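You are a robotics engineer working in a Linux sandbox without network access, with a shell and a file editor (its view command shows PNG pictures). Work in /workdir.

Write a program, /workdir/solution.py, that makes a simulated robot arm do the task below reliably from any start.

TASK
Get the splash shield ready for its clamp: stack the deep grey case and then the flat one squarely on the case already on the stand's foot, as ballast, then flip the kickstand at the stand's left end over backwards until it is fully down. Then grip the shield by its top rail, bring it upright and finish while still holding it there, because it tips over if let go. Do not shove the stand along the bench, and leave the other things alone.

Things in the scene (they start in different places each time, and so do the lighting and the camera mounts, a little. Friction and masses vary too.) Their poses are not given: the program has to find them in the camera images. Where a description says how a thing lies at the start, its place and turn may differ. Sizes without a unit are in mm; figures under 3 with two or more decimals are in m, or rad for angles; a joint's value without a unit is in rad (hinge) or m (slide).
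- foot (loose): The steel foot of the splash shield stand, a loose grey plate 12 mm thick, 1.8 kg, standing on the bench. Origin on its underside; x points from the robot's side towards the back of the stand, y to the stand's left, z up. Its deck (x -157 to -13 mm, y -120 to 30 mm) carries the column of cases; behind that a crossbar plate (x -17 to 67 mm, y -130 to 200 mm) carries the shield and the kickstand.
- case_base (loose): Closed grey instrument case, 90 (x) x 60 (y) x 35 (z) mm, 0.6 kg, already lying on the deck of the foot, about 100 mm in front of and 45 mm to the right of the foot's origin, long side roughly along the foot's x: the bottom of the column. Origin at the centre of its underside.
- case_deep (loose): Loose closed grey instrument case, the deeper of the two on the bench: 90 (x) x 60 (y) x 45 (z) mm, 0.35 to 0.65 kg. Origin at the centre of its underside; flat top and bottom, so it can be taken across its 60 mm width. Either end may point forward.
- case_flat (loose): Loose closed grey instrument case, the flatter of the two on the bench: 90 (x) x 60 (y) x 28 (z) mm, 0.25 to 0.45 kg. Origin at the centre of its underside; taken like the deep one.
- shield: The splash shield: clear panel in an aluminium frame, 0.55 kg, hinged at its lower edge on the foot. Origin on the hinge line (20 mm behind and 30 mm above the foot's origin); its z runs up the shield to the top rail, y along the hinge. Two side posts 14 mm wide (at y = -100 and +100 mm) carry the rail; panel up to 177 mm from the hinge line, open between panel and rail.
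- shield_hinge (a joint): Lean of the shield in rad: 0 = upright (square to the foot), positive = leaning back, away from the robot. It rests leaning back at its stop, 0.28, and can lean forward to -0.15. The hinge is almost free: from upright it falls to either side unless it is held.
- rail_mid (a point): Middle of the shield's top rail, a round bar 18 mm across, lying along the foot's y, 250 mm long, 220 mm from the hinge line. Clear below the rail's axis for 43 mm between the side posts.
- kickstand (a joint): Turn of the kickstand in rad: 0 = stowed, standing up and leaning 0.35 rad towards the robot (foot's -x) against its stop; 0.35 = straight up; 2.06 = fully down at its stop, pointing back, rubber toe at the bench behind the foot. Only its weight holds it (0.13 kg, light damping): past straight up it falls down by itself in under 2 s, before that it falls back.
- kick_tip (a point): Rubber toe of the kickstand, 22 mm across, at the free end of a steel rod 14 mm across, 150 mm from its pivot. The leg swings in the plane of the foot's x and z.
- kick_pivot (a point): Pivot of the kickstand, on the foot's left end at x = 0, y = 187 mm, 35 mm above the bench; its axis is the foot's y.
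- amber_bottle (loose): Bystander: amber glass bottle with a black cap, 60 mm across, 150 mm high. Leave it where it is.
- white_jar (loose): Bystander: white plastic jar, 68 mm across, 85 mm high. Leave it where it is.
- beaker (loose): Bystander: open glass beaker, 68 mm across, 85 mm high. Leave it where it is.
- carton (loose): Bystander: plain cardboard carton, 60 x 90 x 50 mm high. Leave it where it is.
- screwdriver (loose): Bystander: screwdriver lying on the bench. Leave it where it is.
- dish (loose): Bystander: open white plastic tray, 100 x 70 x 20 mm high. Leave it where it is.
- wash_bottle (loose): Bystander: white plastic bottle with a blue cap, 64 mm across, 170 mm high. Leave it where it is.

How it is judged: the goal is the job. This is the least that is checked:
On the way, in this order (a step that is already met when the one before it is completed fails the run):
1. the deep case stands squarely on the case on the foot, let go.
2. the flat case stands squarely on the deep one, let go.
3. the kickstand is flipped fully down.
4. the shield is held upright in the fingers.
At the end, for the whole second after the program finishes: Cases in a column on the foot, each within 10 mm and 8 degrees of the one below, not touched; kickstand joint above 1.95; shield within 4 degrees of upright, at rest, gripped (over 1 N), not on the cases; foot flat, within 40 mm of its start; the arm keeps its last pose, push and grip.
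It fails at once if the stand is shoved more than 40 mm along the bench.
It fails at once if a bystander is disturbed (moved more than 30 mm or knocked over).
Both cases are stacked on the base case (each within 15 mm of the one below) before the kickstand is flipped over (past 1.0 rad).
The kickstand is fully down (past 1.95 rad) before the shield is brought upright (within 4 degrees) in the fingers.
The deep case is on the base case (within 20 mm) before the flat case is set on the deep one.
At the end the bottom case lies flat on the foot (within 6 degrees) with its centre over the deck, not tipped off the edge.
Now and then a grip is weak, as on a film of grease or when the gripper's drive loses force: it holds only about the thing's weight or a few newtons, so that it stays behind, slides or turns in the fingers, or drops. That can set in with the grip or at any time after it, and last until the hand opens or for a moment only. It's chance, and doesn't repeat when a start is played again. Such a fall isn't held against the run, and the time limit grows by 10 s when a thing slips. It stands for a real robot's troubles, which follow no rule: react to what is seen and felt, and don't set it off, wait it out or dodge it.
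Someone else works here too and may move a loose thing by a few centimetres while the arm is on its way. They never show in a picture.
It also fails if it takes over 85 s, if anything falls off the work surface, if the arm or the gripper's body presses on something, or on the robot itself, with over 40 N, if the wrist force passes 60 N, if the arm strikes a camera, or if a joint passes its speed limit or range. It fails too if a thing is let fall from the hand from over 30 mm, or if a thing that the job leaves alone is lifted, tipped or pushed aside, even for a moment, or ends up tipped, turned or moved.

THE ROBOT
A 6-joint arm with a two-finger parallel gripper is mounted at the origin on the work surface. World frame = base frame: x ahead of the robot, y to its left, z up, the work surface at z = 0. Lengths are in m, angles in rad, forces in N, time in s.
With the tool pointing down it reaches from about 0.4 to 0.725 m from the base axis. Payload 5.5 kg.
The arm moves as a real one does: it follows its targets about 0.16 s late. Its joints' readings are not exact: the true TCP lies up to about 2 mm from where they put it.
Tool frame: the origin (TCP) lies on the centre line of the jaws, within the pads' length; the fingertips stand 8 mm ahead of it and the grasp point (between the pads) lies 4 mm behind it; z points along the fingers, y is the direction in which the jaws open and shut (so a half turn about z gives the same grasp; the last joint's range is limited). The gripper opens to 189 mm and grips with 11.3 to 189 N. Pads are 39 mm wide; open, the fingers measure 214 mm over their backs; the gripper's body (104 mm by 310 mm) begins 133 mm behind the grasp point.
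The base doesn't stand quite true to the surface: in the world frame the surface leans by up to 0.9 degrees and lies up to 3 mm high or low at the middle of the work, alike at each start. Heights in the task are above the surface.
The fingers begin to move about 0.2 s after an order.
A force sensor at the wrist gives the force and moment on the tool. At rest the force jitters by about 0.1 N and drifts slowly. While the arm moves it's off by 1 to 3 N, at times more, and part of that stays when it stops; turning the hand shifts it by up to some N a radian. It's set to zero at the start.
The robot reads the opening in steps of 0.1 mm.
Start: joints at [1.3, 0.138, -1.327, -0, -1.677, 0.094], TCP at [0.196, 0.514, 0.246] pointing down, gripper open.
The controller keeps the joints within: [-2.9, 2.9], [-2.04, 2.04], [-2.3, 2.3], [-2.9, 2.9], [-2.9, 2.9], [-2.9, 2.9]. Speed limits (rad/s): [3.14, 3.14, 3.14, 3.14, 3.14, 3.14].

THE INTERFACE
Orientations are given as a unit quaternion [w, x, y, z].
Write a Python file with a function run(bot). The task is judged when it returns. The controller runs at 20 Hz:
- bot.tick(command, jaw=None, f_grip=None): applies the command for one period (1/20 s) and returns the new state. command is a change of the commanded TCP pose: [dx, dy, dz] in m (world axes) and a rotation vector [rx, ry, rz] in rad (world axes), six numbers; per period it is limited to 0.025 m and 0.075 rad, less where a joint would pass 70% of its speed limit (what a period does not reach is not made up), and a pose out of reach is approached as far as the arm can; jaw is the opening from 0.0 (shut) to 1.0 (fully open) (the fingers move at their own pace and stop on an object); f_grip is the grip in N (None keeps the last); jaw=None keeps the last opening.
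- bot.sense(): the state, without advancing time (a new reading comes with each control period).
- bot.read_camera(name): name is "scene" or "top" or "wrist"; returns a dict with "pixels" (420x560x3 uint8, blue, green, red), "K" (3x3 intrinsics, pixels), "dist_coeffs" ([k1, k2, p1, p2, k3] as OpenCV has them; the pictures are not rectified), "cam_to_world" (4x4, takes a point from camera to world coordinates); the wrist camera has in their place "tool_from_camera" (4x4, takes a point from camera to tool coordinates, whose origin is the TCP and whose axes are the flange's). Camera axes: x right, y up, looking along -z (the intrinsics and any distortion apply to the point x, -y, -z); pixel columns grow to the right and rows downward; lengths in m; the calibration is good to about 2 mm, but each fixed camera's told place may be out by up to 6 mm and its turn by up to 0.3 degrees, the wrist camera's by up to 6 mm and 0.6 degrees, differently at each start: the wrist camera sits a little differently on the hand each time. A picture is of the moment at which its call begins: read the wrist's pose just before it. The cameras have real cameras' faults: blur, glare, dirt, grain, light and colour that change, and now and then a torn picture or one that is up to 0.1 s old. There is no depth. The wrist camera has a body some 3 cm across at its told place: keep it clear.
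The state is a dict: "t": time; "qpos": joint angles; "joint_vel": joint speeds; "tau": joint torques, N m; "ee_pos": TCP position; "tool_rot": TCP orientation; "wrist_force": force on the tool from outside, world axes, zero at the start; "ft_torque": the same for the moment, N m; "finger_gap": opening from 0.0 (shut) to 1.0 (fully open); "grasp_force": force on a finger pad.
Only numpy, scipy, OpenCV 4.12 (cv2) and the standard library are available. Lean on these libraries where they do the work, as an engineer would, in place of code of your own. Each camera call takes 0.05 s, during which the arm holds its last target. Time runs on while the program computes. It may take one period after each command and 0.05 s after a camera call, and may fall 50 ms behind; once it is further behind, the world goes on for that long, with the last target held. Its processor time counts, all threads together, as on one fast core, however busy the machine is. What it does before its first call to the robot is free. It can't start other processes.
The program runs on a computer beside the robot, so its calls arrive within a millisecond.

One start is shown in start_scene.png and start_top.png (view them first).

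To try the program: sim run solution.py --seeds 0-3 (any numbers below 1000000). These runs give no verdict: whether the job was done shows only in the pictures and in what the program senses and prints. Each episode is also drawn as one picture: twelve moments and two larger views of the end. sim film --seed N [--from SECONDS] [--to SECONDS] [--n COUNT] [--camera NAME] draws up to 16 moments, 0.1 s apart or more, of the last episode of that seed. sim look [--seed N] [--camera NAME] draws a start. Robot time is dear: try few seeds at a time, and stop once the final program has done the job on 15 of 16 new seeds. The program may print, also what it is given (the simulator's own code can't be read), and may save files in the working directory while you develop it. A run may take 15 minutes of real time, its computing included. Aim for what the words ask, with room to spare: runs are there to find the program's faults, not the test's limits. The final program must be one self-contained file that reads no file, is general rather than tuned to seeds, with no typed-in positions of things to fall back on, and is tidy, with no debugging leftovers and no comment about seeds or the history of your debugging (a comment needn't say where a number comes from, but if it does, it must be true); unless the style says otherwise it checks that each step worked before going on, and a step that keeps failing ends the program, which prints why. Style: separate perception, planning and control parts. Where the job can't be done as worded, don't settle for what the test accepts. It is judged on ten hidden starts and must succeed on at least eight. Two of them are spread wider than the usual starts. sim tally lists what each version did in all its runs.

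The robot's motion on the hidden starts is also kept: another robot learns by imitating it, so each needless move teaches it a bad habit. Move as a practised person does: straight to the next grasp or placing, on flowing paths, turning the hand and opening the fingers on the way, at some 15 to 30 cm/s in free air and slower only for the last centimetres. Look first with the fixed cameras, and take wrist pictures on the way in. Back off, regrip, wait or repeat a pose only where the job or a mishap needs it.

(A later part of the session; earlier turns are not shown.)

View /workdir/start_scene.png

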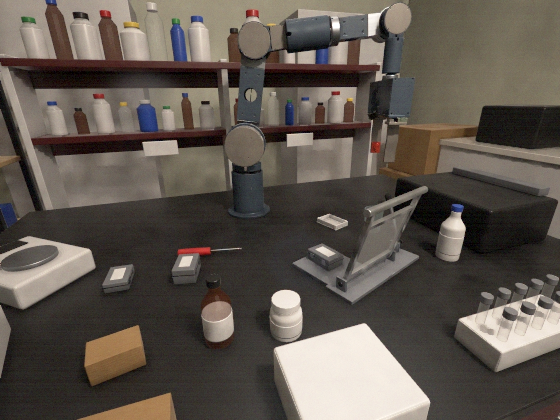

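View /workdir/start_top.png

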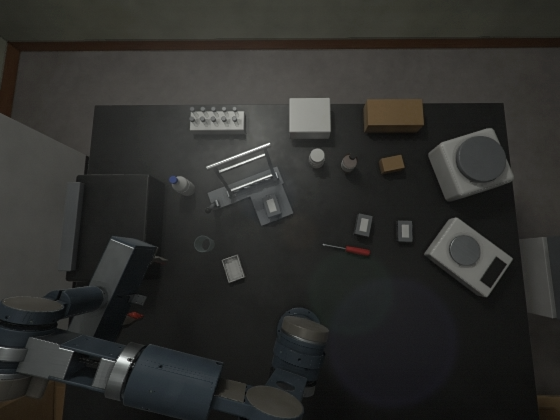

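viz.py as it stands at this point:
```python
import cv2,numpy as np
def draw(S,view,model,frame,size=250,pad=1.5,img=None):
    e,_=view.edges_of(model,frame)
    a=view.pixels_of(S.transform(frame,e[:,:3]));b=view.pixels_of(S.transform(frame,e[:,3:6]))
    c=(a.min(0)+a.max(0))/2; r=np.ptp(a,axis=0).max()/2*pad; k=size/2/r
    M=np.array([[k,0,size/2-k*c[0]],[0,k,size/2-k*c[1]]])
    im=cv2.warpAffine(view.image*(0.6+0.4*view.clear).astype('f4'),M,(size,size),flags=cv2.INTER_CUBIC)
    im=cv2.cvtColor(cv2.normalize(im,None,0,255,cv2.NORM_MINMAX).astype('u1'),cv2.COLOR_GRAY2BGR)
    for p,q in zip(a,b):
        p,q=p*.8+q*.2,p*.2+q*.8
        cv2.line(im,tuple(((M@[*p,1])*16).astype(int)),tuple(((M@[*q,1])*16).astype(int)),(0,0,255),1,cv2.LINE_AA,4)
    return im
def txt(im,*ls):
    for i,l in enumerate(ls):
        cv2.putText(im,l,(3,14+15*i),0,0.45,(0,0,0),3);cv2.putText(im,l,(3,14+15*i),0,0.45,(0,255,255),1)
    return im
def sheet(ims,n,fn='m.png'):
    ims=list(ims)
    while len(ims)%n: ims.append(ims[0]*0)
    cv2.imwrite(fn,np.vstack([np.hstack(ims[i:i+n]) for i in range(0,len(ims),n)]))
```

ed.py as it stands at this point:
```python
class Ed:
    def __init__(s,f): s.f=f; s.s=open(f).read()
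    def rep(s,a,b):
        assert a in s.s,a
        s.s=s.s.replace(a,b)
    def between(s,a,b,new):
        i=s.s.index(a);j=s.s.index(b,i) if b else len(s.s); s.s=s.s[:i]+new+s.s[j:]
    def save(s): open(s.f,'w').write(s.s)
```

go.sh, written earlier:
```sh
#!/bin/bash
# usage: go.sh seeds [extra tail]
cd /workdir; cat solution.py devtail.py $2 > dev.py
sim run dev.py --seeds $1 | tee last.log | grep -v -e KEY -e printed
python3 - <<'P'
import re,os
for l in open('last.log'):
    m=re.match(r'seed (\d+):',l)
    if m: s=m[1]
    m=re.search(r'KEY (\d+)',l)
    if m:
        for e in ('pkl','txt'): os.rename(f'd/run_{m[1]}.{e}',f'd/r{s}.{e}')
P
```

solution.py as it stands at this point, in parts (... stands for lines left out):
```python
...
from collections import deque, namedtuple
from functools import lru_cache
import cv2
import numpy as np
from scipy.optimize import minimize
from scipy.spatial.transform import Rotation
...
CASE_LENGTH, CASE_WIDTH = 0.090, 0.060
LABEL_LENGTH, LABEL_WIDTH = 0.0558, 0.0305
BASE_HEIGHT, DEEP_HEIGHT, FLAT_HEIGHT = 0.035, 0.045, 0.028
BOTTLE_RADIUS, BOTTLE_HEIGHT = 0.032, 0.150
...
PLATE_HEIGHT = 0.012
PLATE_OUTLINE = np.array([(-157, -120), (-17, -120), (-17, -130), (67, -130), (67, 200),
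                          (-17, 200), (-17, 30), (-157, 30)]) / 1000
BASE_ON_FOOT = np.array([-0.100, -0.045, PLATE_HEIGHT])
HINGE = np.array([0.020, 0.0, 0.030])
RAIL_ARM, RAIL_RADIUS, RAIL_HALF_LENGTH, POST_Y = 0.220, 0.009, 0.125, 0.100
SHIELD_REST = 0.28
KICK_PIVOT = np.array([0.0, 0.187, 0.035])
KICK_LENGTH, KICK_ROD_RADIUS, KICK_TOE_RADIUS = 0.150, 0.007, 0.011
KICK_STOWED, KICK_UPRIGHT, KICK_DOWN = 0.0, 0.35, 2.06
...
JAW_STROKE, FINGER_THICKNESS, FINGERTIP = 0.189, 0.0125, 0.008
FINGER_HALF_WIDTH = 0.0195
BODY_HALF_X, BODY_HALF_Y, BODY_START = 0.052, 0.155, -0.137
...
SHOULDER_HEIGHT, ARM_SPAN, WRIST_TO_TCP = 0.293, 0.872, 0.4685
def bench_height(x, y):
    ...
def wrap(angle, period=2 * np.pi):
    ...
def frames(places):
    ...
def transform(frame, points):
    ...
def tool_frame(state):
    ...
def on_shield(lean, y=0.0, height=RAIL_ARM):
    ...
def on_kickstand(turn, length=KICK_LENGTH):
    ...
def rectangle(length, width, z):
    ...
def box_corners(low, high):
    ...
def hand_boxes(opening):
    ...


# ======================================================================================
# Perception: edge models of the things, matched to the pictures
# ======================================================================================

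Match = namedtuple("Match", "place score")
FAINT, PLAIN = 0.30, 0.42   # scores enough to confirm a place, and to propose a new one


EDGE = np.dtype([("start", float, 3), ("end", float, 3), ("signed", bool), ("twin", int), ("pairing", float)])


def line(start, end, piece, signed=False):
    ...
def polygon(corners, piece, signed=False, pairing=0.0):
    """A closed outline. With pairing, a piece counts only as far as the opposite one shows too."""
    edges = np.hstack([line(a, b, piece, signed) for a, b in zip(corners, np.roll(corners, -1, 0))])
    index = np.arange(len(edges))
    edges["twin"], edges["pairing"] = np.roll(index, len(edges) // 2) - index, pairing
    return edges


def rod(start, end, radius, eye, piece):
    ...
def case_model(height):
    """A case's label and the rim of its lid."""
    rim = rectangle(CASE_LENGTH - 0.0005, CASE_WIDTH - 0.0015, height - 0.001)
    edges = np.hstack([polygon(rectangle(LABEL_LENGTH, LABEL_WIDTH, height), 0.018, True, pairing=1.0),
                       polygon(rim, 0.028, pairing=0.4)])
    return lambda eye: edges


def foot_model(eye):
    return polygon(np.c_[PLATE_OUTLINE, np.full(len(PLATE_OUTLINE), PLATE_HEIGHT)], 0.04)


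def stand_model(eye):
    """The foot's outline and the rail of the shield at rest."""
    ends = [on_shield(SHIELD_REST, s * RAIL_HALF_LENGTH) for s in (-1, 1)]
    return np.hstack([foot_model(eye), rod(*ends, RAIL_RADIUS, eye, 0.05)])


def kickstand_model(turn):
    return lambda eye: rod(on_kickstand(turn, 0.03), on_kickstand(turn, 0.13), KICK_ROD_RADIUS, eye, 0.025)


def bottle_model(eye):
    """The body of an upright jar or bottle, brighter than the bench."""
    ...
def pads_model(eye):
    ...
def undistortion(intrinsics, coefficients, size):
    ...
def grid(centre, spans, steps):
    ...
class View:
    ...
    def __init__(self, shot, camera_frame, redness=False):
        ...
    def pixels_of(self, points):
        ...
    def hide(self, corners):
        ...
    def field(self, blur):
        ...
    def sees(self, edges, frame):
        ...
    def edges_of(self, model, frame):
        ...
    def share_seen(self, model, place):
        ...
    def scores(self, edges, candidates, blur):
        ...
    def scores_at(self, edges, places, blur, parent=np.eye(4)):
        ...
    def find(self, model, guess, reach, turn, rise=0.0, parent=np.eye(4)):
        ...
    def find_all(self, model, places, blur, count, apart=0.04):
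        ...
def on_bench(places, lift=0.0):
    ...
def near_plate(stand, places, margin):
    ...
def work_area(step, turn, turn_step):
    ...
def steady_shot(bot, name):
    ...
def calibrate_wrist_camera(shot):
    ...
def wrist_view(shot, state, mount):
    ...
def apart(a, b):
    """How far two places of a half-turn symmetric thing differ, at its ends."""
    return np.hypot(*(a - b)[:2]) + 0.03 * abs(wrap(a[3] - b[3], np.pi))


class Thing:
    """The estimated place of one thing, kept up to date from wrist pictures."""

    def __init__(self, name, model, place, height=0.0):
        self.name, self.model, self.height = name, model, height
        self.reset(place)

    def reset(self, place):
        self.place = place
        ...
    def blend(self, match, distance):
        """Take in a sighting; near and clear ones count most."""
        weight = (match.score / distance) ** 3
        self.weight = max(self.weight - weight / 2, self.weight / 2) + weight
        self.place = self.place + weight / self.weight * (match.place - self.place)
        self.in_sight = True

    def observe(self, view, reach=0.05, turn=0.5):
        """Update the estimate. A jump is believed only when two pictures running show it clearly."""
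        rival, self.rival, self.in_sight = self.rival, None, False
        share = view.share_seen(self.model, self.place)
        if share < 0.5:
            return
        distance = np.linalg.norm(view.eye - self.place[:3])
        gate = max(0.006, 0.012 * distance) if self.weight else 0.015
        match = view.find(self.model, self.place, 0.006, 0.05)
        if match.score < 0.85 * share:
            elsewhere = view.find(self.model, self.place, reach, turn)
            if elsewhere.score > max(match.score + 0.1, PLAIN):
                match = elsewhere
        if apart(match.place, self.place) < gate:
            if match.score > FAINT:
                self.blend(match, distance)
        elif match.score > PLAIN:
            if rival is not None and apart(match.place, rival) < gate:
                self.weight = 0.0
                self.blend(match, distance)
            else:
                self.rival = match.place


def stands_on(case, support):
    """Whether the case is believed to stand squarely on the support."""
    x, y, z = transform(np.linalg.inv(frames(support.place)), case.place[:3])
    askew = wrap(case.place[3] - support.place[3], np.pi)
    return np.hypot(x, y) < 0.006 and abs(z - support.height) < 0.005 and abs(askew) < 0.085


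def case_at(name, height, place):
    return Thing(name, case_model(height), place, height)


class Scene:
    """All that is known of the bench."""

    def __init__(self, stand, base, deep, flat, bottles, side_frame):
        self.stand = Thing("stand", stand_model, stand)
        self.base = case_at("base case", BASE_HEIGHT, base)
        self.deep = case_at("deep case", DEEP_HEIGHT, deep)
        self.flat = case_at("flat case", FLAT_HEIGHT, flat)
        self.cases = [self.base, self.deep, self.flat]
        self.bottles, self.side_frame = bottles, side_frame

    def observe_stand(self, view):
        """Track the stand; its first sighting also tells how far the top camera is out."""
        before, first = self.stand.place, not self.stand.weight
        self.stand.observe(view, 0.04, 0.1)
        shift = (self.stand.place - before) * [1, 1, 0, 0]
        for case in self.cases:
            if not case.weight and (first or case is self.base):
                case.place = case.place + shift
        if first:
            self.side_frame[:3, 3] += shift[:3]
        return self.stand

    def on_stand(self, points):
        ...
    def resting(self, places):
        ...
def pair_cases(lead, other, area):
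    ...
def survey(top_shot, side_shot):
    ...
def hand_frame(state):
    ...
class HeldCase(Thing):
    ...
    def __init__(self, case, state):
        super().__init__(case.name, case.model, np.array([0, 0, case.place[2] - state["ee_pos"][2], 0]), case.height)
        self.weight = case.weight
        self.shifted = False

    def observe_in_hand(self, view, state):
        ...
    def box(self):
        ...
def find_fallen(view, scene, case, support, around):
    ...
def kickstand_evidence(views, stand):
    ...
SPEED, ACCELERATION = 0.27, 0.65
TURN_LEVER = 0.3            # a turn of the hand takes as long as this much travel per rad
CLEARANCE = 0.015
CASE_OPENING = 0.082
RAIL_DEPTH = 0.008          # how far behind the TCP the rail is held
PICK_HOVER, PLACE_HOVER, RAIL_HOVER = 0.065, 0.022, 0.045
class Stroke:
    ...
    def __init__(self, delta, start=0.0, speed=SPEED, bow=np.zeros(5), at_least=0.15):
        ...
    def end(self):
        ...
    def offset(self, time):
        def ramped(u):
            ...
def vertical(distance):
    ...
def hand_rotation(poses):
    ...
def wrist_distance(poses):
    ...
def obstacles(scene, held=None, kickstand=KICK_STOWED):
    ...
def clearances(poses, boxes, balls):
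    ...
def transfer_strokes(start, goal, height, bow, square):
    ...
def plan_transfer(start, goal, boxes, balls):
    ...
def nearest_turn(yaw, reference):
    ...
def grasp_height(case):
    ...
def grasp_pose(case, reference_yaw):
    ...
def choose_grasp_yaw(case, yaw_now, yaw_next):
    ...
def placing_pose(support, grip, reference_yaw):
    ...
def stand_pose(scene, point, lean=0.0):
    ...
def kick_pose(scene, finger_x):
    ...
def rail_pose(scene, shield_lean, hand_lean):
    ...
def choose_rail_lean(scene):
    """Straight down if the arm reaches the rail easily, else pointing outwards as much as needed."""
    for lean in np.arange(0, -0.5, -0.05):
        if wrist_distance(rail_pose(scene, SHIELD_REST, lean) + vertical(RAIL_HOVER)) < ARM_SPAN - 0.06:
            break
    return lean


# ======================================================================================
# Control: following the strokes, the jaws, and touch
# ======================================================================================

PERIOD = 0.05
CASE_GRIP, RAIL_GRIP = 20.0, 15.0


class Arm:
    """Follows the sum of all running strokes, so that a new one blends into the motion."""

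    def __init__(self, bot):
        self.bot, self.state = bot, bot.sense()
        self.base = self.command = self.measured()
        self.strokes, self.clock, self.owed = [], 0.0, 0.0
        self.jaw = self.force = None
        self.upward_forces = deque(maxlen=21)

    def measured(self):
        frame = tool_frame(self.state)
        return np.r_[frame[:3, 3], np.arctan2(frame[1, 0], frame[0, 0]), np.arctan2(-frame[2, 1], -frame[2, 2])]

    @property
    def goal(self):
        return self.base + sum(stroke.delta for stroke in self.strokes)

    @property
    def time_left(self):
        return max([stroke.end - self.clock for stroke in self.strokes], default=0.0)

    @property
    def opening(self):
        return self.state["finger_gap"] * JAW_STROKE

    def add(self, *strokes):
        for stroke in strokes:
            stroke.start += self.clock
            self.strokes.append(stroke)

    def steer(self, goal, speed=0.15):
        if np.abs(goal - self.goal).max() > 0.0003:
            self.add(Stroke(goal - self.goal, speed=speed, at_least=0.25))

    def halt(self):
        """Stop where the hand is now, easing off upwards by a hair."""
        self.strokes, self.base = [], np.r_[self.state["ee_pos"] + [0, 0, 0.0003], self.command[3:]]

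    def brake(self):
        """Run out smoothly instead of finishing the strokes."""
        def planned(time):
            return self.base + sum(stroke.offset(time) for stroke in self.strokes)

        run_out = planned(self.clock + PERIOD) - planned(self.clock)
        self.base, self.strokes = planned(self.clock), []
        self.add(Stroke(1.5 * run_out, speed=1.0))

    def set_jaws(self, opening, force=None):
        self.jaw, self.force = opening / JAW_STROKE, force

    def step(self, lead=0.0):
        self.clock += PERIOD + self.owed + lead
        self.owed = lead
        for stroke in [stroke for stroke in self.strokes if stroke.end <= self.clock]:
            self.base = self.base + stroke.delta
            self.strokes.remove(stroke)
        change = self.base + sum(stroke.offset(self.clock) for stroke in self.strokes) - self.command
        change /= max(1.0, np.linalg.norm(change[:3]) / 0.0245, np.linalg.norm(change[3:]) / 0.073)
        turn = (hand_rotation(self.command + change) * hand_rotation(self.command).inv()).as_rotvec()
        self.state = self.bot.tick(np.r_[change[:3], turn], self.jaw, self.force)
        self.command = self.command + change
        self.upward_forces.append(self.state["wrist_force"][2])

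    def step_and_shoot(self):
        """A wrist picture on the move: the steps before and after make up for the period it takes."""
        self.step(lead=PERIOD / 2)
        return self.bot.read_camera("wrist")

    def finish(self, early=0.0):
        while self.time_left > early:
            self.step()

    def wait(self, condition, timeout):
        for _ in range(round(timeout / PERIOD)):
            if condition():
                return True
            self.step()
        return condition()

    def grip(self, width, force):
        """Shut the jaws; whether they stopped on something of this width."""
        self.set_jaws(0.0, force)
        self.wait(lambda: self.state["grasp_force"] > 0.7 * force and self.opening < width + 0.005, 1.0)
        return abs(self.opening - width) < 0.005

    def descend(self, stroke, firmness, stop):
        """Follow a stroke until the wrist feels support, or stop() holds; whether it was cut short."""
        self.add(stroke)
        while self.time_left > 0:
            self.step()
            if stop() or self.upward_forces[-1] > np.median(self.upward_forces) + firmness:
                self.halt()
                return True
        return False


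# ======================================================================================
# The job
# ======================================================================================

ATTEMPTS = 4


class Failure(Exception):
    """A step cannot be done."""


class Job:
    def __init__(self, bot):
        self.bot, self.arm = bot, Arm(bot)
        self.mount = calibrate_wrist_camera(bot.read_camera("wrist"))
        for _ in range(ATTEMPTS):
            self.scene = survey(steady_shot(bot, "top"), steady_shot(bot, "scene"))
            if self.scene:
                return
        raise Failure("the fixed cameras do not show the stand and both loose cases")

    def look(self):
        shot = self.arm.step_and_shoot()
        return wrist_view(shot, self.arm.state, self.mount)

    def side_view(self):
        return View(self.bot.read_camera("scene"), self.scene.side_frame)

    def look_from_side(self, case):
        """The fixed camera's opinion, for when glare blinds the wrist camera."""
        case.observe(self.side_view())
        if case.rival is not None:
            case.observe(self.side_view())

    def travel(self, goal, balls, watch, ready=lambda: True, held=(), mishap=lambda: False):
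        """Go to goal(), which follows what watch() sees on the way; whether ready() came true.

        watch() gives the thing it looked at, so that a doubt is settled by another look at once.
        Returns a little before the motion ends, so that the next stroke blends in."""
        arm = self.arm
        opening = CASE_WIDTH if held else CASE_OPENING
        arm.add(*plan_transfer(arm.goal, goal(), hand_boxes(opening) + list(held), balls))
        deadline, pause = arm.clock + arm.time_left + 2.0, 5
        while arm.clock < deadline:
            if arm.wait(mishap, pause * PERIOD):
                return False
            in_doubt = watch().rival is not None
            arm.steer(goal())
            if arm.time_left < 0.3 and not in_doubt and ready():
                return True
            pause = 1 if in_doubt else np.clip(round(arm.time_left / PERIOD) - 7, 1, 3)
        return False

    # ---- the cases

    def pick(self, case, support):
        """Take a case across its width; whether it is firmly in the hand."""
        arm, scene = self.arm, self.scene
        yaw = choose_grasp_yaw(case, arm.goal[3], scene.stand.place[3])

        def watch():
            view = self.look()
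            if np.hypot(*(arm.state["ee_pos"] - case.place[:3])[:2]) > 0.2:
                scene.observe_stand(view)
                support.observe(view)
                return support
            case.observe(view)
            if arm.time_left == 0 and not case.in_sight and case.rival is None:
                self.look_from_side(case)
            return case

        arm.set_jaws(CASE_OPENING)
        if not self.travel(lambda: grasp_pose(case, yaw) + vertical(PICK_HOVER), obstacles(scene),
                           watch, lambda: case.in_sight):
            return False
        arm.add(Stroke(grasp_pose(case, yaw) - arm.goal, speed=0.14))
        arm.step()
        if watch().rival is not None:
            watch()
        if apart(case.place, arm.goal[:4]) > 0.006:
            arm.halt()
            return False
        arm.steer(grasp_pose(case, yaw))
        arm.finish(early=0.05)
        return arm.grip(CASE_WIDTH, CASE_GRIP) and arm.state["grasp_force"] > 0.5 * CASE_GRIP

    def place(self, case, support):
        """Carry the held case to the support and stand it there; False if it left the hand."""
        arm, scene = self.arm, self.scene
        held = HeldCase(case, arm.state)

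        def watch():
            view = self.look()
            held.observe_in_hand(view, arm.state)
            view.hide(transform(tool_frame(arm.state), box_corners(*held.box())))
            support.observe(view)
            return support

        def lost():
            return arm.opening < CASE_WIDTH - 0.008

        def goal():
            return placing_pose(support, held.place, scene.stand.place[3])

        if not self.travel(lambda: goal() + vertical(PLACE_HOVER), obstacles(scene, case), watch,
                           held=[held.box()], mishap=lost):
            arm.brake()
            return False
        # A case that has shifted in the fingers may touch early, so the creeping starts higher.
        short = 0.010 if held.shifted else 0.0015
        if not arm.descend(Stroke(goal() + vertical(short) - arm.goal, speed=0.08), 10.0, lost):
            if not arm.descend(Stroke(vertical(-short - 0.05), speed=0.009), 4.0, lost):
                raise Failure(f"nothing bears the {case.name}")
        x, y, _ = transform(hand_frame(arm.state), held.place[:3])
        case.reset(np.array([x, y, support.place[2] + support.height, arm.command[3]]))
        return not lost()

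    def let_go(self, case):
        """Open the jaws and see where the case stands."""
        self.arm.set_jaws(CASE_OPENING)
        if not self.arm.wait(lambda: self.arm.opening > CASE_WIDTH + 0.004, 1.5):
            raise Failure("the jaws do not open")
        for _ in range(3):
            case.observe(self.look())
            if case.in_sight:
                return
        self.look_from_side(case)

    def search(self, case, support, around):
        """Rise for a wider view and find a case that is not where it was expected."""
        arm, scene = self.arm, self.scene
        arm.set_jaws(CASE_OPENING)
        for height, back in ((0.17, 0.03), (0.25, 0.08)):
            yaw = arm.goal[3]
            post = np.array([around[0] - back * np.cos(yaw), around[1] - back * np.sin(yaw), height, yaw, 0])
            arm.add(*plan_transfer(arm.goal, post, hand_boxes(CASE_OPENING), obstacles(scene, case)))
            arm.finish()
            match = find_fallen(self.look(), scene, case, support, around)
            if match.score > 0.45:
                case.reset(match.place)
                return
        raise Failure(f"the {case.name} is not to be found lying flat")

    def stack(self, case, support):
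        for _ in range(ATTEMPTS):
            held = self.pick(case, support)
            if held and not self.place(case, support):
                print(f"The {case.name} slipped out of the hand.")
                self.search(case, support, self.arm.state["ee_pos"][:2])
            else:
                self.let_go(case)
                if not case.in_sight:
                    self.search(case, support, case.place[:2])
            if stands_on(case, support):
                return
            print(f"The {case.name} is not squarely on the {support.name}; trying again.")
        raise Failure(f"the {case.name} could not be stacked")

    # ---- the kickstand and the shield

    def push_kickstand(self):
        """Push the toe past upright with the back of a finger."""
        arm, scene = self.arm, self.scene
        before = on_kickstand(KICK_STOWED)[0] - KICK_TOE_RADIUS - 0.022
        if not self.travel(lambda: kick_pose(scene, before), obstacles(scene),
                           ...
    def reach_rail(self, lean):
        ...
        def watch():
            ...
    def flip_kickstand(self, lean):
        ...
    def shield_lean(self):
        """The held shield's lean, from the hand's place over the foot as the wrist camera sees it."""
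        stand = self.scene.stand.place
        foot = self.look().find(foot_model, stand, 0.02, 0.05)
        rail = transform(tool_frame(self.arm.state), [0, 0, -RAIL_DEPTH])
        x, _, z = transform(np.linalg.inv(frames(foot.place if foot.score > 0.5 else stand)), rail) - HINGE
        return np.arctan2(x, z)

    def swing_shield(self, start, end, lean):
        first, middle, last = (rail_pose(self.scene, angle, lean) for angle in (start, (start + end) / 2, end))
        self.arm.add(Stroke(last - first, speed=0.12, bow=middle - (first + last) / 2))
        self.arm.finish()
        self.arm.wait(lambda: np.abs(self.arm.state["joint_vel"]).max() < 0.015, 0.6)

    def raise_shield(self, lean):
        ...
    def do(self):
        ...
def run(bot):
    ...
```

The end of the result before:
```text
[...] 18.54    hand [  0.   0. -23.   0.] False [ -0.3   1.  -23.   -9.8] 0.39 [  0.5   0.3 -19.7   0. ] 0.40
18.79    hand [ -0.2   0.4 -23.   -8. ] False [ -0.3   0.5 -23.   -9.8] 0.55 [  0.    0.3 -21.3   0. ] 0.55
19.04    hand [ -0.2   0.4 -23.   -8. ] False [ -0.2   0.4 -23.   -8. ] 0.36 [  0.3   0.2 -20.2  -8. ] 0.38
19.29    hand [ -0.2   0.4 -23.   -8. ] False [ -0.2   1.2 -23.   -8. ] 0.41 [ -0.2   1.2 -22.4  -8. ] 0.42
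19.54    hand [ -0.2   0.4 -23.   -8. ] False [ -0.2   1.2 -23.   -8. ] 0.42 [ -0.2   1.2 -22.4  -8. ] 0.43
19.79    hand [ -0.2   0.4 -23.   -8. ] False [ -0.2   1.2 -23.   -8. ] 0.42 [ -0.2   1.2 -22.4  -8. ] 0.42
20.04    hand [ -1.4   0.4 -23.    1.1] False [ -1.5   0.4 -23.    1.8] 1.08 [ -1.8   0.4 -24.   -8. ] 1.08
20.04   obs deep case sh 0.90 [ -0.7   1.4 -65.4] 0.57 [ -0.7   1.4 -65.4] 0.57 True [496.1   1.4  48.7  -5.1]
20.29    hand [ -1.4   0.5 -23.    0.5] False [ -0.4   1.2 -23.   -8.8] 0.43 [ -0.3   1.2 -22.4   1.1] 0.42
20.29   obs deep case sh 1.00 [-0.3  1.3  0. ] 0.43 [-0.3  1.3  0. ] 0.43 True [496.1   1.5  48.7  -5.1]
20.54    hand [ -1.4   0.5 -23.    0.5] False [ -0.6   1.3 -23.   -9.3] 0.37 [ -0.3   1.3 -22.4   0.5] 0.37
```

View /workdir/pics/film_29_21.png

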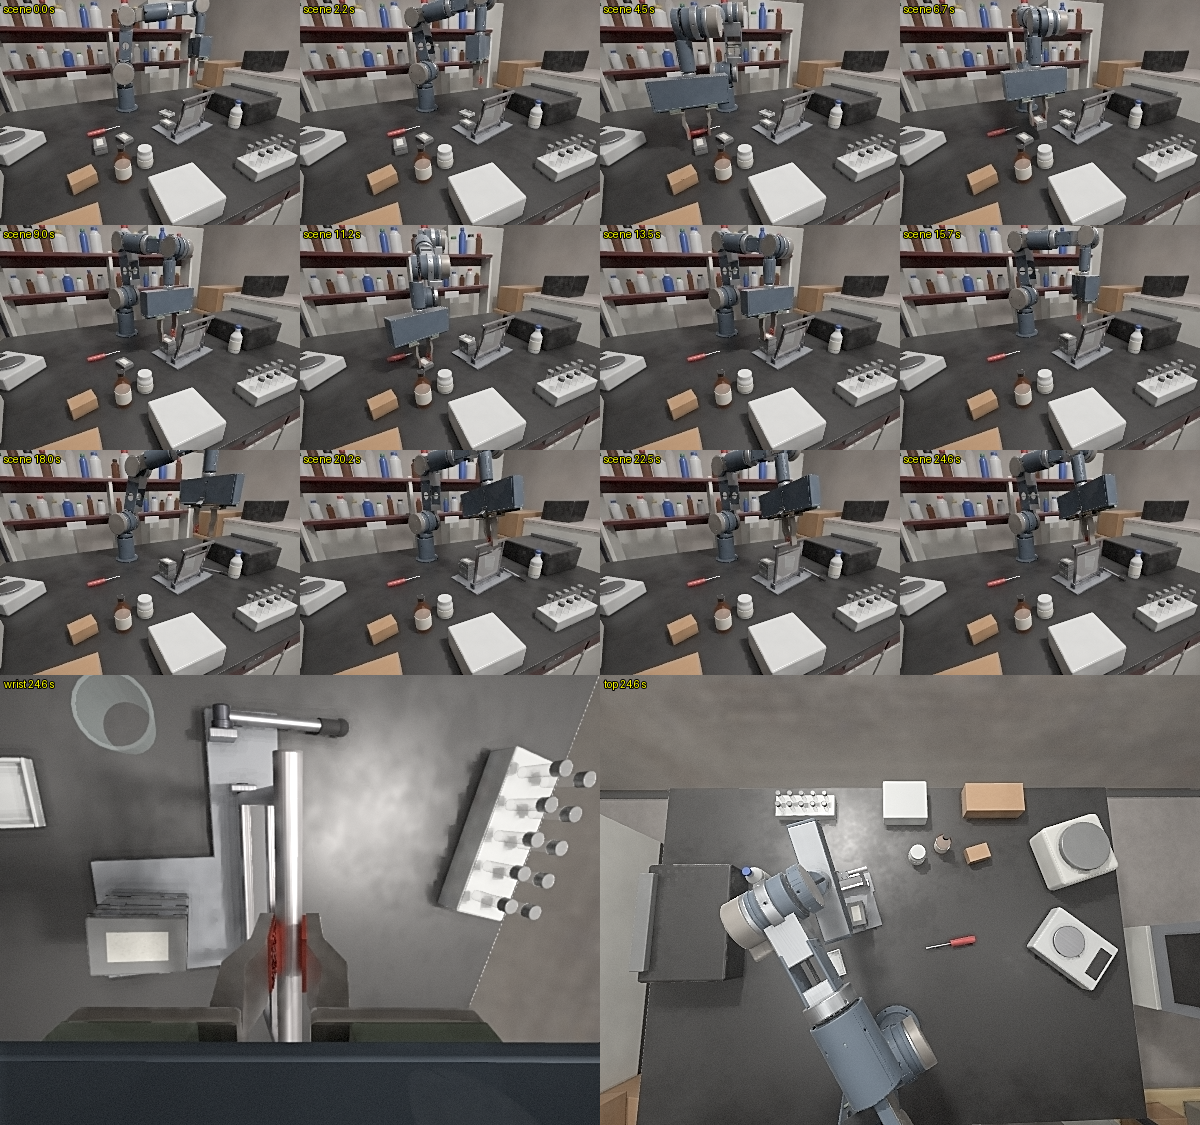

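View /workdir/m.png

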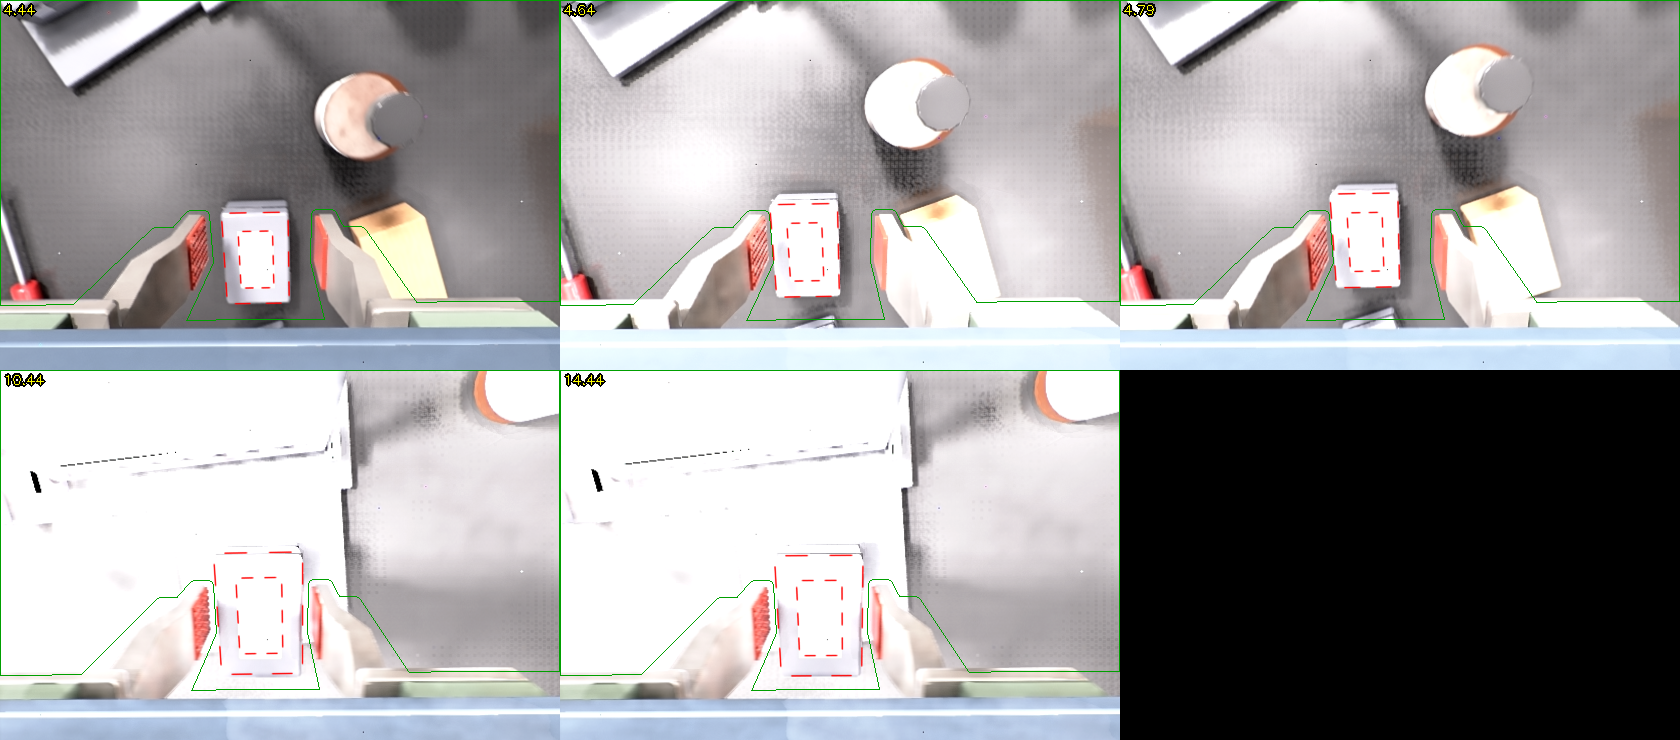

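```bash
cd /workdir; cat > t7.py <<'E'
import pickle,numpy as np,solution as S
from viz import *
np.set_printoptions(precision=1,suppress=True,linewidth=200)
ims=[]
for sd in (0,1,9,12,15,20,21,22,23,24,25):
    R=pickle.load(open(f'd/r{sd}.pkl','rb'))
    st=[o[4] for o in R['obs'] if o[1]=='stand'][-1]
    for n,s,c in R['pics']:
        if n=='wrist' and 10<s['grasp_force']<16:
            v=S.wrist_view(c,s,R['mount']); a=v.find(S.foot_model,st,.02,.05); b=v.find(S.foot_model,st,.004,.01)
            print(sd,(a.place-st)*1000,'%.2f'%a.score,(b.place-st)*1000,'%.2f'%b.score)
            if sd==21: ims.append(draw(S,v,S.foot_model,S.frames(a.place),330,1.1))
    class B:
        def __init__(s): s.k={'top':0,'scene':0}
        def read_camera(s,n): s.k[n]+=1; return [p[2] for p in R['pics'] if p[0]==n][s.k[n]-1]
    tp,sc=S.steady_shot(B(),'top'),S.steady_shot(B(),'scene'); r=S.survey(tp,sc)
    top=S.View(tp,tp['cam_to_world']); side=S.View(sc,r.side_frame); m=S.case_model(.035)
    a=top.find(m,r.base.place,0,0); b=side.find(m,r.base.place,.006,.1)
    print('    base top %.2f side %.2f'%(a.score,b.score),(b.place-a.place)*1000)
    if sd in(0,21,23,24): ims+=[draw(S,top,m,S.frames(a.place),330,3),draw(S,side,m,S.frames(b.place),330,3)]
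sheet(ims,6)
E
python3 t7.py
```

View /workdir/m.png

```text
0 [-1.  -1.9  0.   0. ] 1.04 [-1.  -1.9  0.   0. ] 1.04
    base top 0.79 side 0.41 [ -5.8   2.3   0.  109.2]
Traceback (most recent call last):
  File "/workdir/t7.py", line 20, in <module>
    if sd in(0,21,23,24): ims+=[draw(S,top,m,S.frames(a.place),330,3),draw(S,side,m,S.frames(b.place),330,3)]
                                ~~~~^^^^^^^^^^^^^^^^^^^^^^^^^^^^^^^^^
  File "/workdir/viz.py", line 3, in draw
    e,_=view.edges_of(model,frame)
    ^^^
ValueError: too many values to unpack (expected 2)
```

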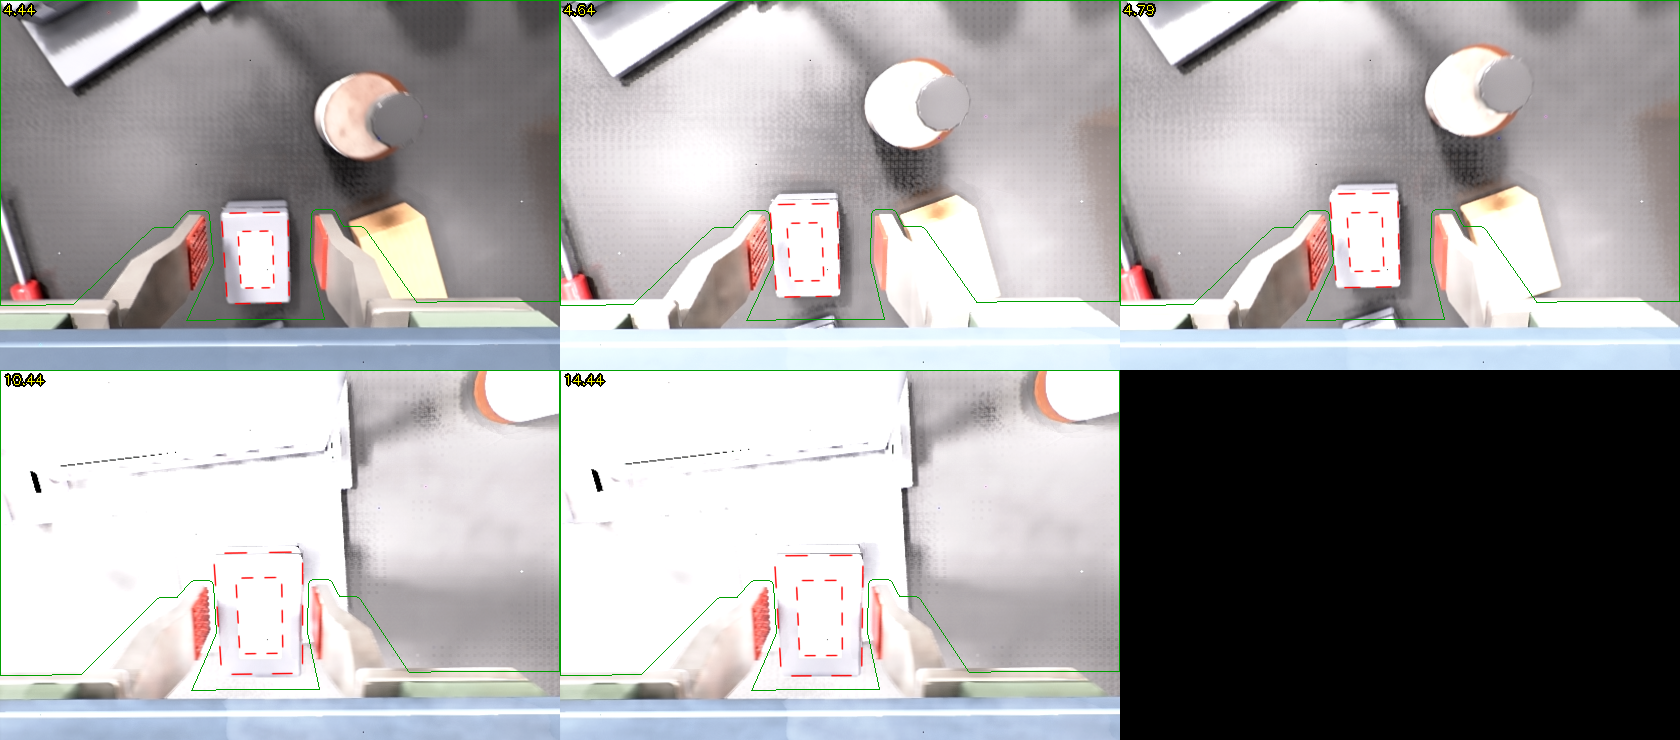

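```bash
cd /workdir; sed -i "s/e,_=view/e=view/; s/e\[:,:3\]/e['start']/; s/e\[:,3:6\]/e['end']/" viz.py; python3 t7.py
```

View /workdir/m.png

```text
0 [-1.  -1.9  0.   0. ] 1.04 [-1.  -1.9  0.   0. ] 1.04
    base top 0.79 side 0.41 [ -5.8   2.3   0.  109.2]
1 [-1.  -1.   0.  -4.8] 0.91 [-1.  -1.   0.  -4.8] 0.91
    base top 0.91 side 0.93 [  0.6  -2.3   0.  -21.5]
9 [-1.  -2.9  0.  -9.5] 0.93 [-1.  -2.9  0.  -9.5] 0.93
    base top 0.97 side 1.10 [ 2.9  1.2  0.  66.5]
12 [ 0.  -1.9  0.  -9.4] 0.84 [ 0.  -1.9  0.  -9.4] 0.84
    base top 0.89 side 0.93 [ -2.4   3.    0.  -67.5]
15 [-0.5 -1.5  0.  -4.7] 0.88 [-0.5 -1.5  0.  -4.7] 0.88
    base top 0.85 side 0.64 [   6.1    2.8    0.  -104.8]
20 [ 2.4 -2.9  0.   0. ] 0.97 [ 2.4 -2.9  0.   0. ] 0.97
    base top 0.85 side 1.12 [-0.6  1.7  0.  21.9]
21 [ 8.7 -0.5  0.  -9.5] 0.75 [ 1.9 -1.9  0.   0. ] 0.81
21 [ 1.  -3.4  0.  -9.5] 0.82 [ 1.  -3.4  0.  -9.5] 0.82
21 [ 9.2 -0.5  0.  -4.7] 0.76 [ 1.5 -1.9  0.   4.7] 0.83
21 [ 0.5 -1.9  0.   0. ] 0.83 [ 0.5 -1.9  0.   0. ] 0.83
    base top 1.01 side 1.03 [-0.6  0.   0.  67.1]
22 [-26.9 -26.9   0.  -93.9] 0.00 [ -9.6  -9.6   0.  -51.6] 0.00
22 [-0.5  0.5  0.   4.8] 0.85 [-0.5  0.5  0.   4.8] 0.85
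    base top 0.99 side 1.09 [  0.6  -0.6   0.  -43. ]
23 [ 0.  -2.9  0.  -4.7] 0.79 [ 0.  -2.9  0.  -4.7] 0.79
    base top 1.03 side 1.04 [  0.6  -0.6   0.  -21.6]
24 [ 0.  -1.9  0.   0. ] 0.83 [ 0.  -1.9  0.   0. ] 0.83
    base top 0.94 side 0.73 [  0.5  -3.6   0.  -19.6]
25 [-1.5 -2.4  0.  -4.8] 0.80 [-1.5 -2.4  0.  -4.8] 0.80
    base top 0.87 side 0.57 [   1.1   -8.7    0.  -409.3]
```

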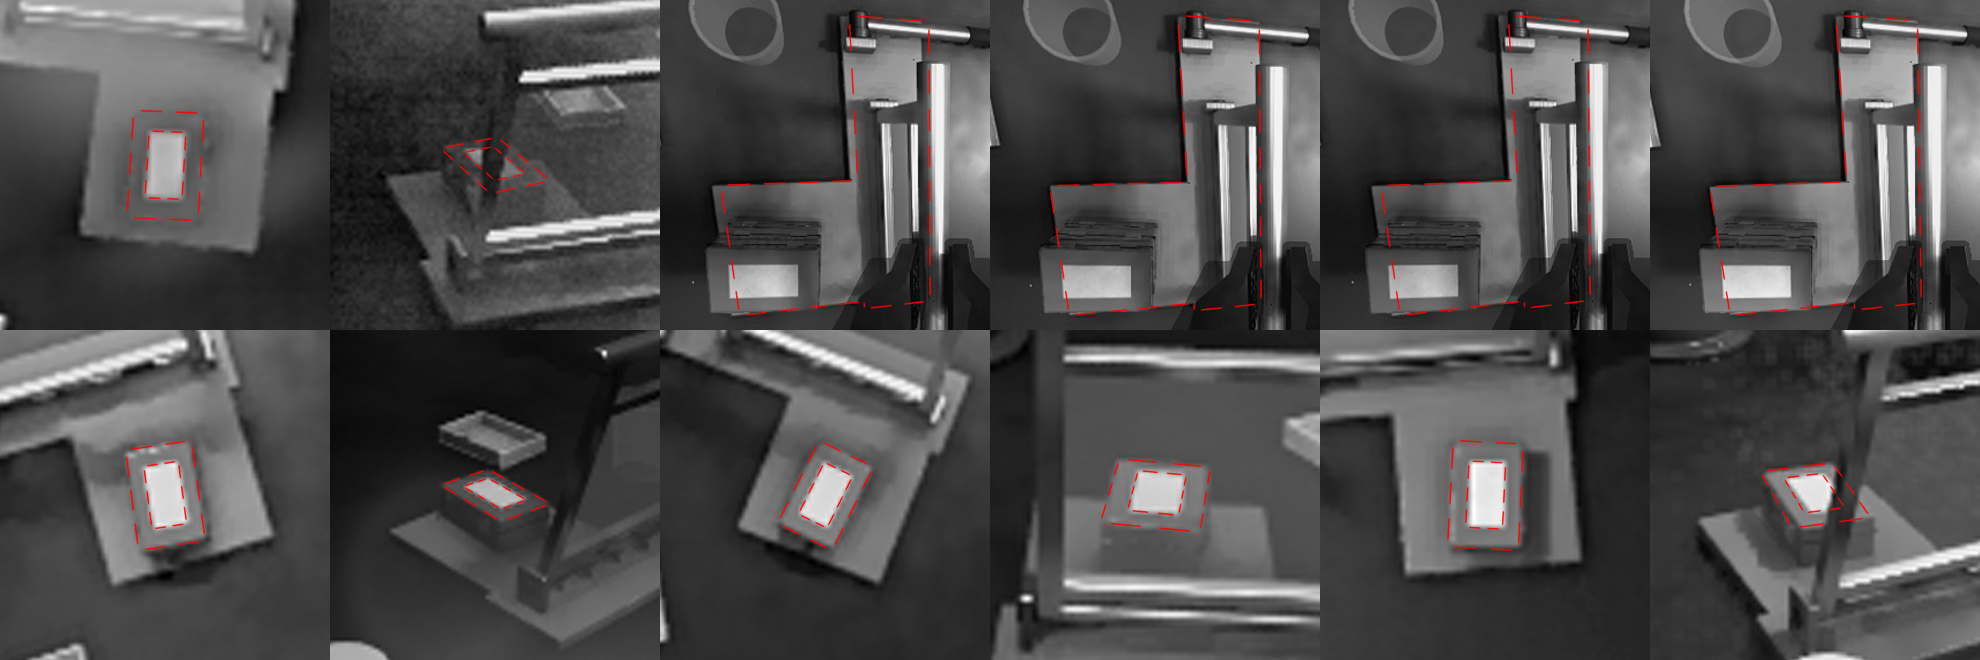

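```bash
cd /workdir; python3 - <<'E'
from ed import Ed
e=Ed('solution.py');rep,between=e.rep,e.between
between("def foot_model","def kickstand_model",'''def plate_edges():
    return polygon(np.c_[PLATE_OUTLINE, np.full(len(PLATE_OUTLINE), PLATE_HEIGHT)], 0.04)


def foot_model(eye):
    """The foot's outline but for its back edge, which the raised shield hides from the hand."""
    edges = plate_edges()
    edges["twin"] = 0
    return edges[np.minimum(edges["start"][:, 0], edges["end"][:, 0]) < PLATE_OUTLINE[:, 0].max()]


def stand_model(eye):
    """The foot's outline and the rail of the shield at rest."""
    ends = [on_shield(SHIELD_REST, s * RAIL_HALF_LENGTH) for s in (-1, 1)]
    return np.hstack([plate_edges(), rod(*ends, RAIL_RADIUS, eye, 0.05)])


''')
rep('''    edges["twin"] = 0\n''','')
rep('''    index = np.arange(len(edges))
    edges["twin"], edges["pairing"] = np.roll(index, len(edges) // 2) - index, pairing
''','''    if pairing:
        index = np.arange(len(edges))
        edges["twin"], edges["pairing"] = np.roll(index, len(edges) // 2) - index, pairing
''')
between("    def __init__(self, name, model, place, height=0.0)","    def blend",'''    def __init__(self, name, model, place, height=0.0, weight=0.0):
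        self.name, self.model, self.height = name, model, height
        self.reset(place, weight)

    def reset(self, place, weight=0.0):
        self.place = place
        self.weight = weight    # of the evidence so far; a clear close sighting weighs about 50
        self.sighted = False    # some picture has confirmed the estimate
        self.in_sight = False   # the last picture did
        self.rival = None       # a match elsewhere: it was moved, or the picture was stale

''')
rep("        self.in_sight = True\n","        self.sighted = self.in_sight = True\n")
rep("0.012 * distance) if self.weight else 0.015","0.012 * distance) if self.sighted else 0.012")
rep("not self.stand.weight","not self.stand.sighted");rep("if not case.weight and (first or case is self.base):","if first or (case is self.base and not case.sighted):")
rep('''            if first or (case is self.base and not case.sighted):''','''            if not case.sighted and (first or case is self.base):''')
between("def case_at","class Scene","")
between('''        self.base = case_at''','''        self.cases =''','''        self.base = Thing("base case", case_model(BASE_HEIGHT), base, BASE_HEIGHT, weight=3.0)
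        self.deep = Thing("deep case", case_model(DEEP_HEIGHT), deep, DEEP_HEIGHT)
        self.flat = Thing("flat case", case_model(FLAT_HEIGHT), flat, FLAT_HEIGHT)
''')
between('''        super().__init__(case.name''','''    def box(''','''        place = np.array([0, 0, case.place[2] - state["ee_pos"][2], 0])
        super().__init__(case.name, case.model, place, case.height, case.weight)
        self.shifted = False

    def observe_in_hand(self, view, state):
        """Update the place, and notice if the case has slid in the fingers."""
        hand = hand_frame(state)
        match = view.find(self.model, self.place, 0.006, 0.03, parent=hand)
        lower = view.find(self.model, self.place - [0, 0, 0.008, 0], 0.008, 0, 0.012, hand)
        slid = self.place[2] - lower.place[2]
        if slid > 0.003 and lower.score > max(match.score + 0.12, CLEAR if slid < 0.008 else PLAIN):
            match, self.weight, self.shifted = lower, 0.0, True
        elif match.score > CLEAR and abs(match.place[0] - self.place[0]) > 0.005:
            self.weight, self.shifted = 0.0, True
        if match.score > PLAIN:
            self.blend(match, np.linalg.norm(view.eye - state["ee_pos"]))

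''')
rep('FAINT, PLAIN = 0.30, 0.42   # scores enough to confirm a place, and to propose a new one','FAINT, PLAIN, CLEAR = 0.30, 0.42, 0.75  # scores that confirm a place, propose one, and settle it')
rep("support.height, arm.command[3]]))","support.height, arm.command[3]]), weight=10.0)")
between("        stand = self.scene.stand.place\n        foot =","        return np.arctan2(x, z)",'''        self.foot.observe(self.look(), 0.03, 0.1)
        if self.foot.rival is not None:
            self.foot.observe(self.look(), 0.03, 0.1)
        rail = transform(tool_frame(self.arm.state), [0, 0, -RAIL_DEPTH])
        x, _, z = transform(np.linalg.inv(frames(self.foot.place)), rail) - HINGE
''')
rep('''        self.foot.observe(self.look(), 0.03, 0.1)
        if self.foot.rival is not None:
            self.foot.observe(self.look(), 0.03, 0.1)
''','''        foot = Thing("foot", foot_model, self.scene.stand.place)
        self.settle(foot, self.look)
''');rep("self.foot.place","foot.place")
between("    def look_from_side","    def travel(",'''    @staticmethod
    def settle(thing, camera):
        """Look at a thing, and once more if it seems to have moved."""
        thing.observe(camera())
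        if thing.rival is not None:
            thing.observe(camera())

''')
rep("self.look_from_side(case)","self.settle(case, self.side_view)")
rep('''    def side_view(self):
''','''    def side_view(self):
        """The scene camera's picture, which serves when glare blinds the wrist camera."""
''')
rep('''        if watch().rival is not None:
            watch()
''','''        self.settle(case, self.look)
''')
between("        for _ in range(3):\n            case.observe","    def search",'''        self.settle(case, self.look)
        if not case.in_sight:
            self.settle(case, self.side_view)

''')
rep("speed=0.12, bow=middle - (first + last) / 2)","speed=0.12, bow=middle - (first + last) / 2, at_least=1.0)")
rep('''            held = self.pick(case, support)
            if held and not self.place(case, support):
                print(f"The {case.name} slipped out of the hand.")
''','''            trouble = "was not gripped firmly"
            if self.pick(case, support):
                trouble = "does not stand squarely" if self.place(case, support) else "slipped out of the hand"
            if trouble == "slipped out of the hand":
''')
between("    def stack(self","    # ---- the kick",'''    def stack(self, case, support):
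        for _ in range(ATTEMPTS):
            gripped = self.pick(case, support)
            if gripped and not self.place(case, support):
                trouble = "slipped out of the hand"
                self.search(case, support, self.arm.state["ee_pos"][:2])
            else:
                trouble = "does not stand squarely" if gripped else "was not gripped firmly"
                self.let_go(case)
                if not case.in_sight:
                    self.search(case, support, case.place[:2])
            if stands_on(case, support):
                return
            print(f"The {case.name} {trouble}.")
        raise Failure(f"the {case.name} could not be stacked in {ATTEMPTS} attempts")

''')
e.save()
E
cat > inj1.py <<'E'

_I={'n':0,'t':None,'done':set()}
def _inject(s,jaw,f):
    # open the jaws for a moment once per case, at a chosen distance from the column
    st=s.st; J=_JOB[0] if _JOB else None
    if J is None: return jaw,f
    if _I['t'] is not None:
        if st['t']<_I['t']+0.17: return 0.40,f
        _I['t']=None
    if st['grasp_force']>17 and _CUR[0] not in _I['done']:
        d=np.hypot(*(st['ee_pos']-J.scene.base.place[:3])[:2])
        if d<_D[_CUR[0]]:
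            _I['done'].add(_CUR[0]);_I['t']=st['t'];_log('INJECT',d)
    return jaw,f
_JOB=[];_CUR=['']
_st=Job.stack
def _stack(self,case,support):
    _JOB[:]=[self];_CUR[0]=case.name;_st(self,case,support)
Job.stack=_stack
import random
_D={'deep case':random.uniform(.06,.3),'flat case':random.uniform(.06,.3)}
E
./go.sh 21,24; grep -e STANDS d/r2[14].txt;  ./go.sh 30-33 inj1.py; grep -e STANDS -e INJ -e FALL d/r3[0-3].txt
```

```text
seed 21: ran (21.97 s, 0.28 s of it while the program computed)
  peaks (forces smoothed over 0.04 s; joint_speed as a share of its limit): {'wrist_N': 15.11, 'joint_speed': 0.34}
    Done: the shield is held -0.0 degrees from upright.
seed 24: ran (25.48 s, 0.33 s of it while the program computed)
  peaks (forces smoothed over 0.04 s; joint_speed as a share of its limit): {'wrist_N': 16.32, 'joint_speed': 0.38}; upsets: ['case_deep was moved 35 mm at 3.8 s']
    Done: the shield is held 0.3 degrees from upright.
seed 21 drawn, picture: /workdir/pics/film_31_21.png
seed 24 drawn, picture: /workdir/pics/film_31_24.png
2 run
d/r21.txt:8.43 STANDS True [ 0.5  0.4 35.  17.5]
d/r21.txt:13.68 STANDS True [ 0.2  0.4 45.   9.2]
d/r24.txt:9.18 STANDS True [ 0.4  0.2 35.  -7.8]
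d/r24.txt:17.13 STANDS True [ 1.  -0.4 45.   5.6]
seed 30: ran (29.43 s, 0.23 s of it while the program computed)
  peaks (forces smoothed over 0.04 s; joint_speed as a share of its limit): {'wrist_N': 32.97, 'joint_speed': 0.32}
    The deep case does not stand squarely.
    The flat case slipped out of the hand.
    Done: the shield is held 0.8 degrees from upright.
seed 31: stopped at 12.34 s: the force at the wrist passed 60 N (12.34 s, 0.56 s of it while the program computed)
  peaks (forces smoothed over 0.04 s; joint_speed as a share of its limit): {'wrist_N': 65.81, 'joint_speed': 0.4}; upsets: ['case_deep was moved 18 mm at 4.3 s']
    The deep case slipped out of the hand.
seed 32: ran (29.82 s, 0.37 s of it while the program computed)
  peaks (forces smoothed over 0.04 s; joint_speed as a share of its limit): {'wrist_N': 38.15, 'joint_speed': 0.37}
    The deep case does not stand squarely.
    The flat case slipped out of the hand.
    Done: the shield is held 0.2 degrees from upright.
seed 33: ran (27.66 s, 0.46 s of it while the program computed)
  peaks (forces smoothed over 0.04 s; joint_speed as a share of its limit): {'wrist_N': 34.19, 'joint_speed': 0.35}; upsets: ['case_deep was moved 18 mm at 4.4 s']
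    The deep case slipped out of the hand.
    Done: the shield is held 0.5 degrees from upright.
seed 30 drawn, picture: /workdir/pics/film_35_30.png
seed 31 drawn, picture: /workdir/pics/film_35_31.png
seed 32 drawn, picture: /workdir/pics/film_35_32.png
seed 33 drawn, picture: /workdir/pics/film_35_33.png
4 run
d/r30.txt:8.13 INJECT 0.09670319964620318
d/r30.txt:8.98 STANDS False [ -4.9  -5.   35.  -18.4]
d/r30.txt:11.88 STANDS True [ 0.5  0.  35.  -8.9]
d/r30.txt:15.93 INJECT 0.21726004049120476
d/r30.txt:17.53 FALLEN [508.9  19.8   1.2 582.4] 1.3968082654476166
d/r30.txt:17.53 STANDS False [  51.9 -100.7  -46.7   82.7]
d/r30.txt:21.13 STANDS True [ 0.3 -0.5 45.  18.5]
d/r31.txt:8.36 INJECT 0.11004795061870978
d/r31.txt:9.76 FALLEN [ 481.8  -45.7    1.2 1419.8] 0.5846984720230103
d/r31.txt:9.76 STANDS False [ -36.  -131.7  -12.7 1574.8]
d/r32.txt:6.92 INJECT 0.06352632459893405
d/r32.txt:7.77 STANDS False [ -7.7  -1.4  35.  -16.6]
d/r32.txt:10.72 STANDS True [ 0.3  0.7 35.  -8.7]
d/r32.txt:16.17 INJECT 0.2633984986770023
d/r32.txt:17.72 FALLEN [ 550.6  -59.7    1.6 -179.8] 1.3825320410728454
d/r32.txt:17.72 STANDS False [  44.9 -118.1  -47.1 -258.9]
d/r32.txt:21.62 STANDS True [  0.5   0.1  45.  -17.9]
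d/r33.txt:8.01 INJECT 0.28687684488539916
d/r33.txt:9.61 FALLEN [476.9 -50.3   1.1 628.3] 1.2760470807552338
d/r33.txt:9.61 STANDS False [  26.7 -206.   -12.   402.3]
d/r33.txt:13.76 STANDS True [ 0.5  0.2 35.   8.8]
d/r33.txt:18.71 INJECT 0.06297327105487294
d/r33.txt:19.51 STANDS True [ -2.7  -1.2  45.  -17.5]
```

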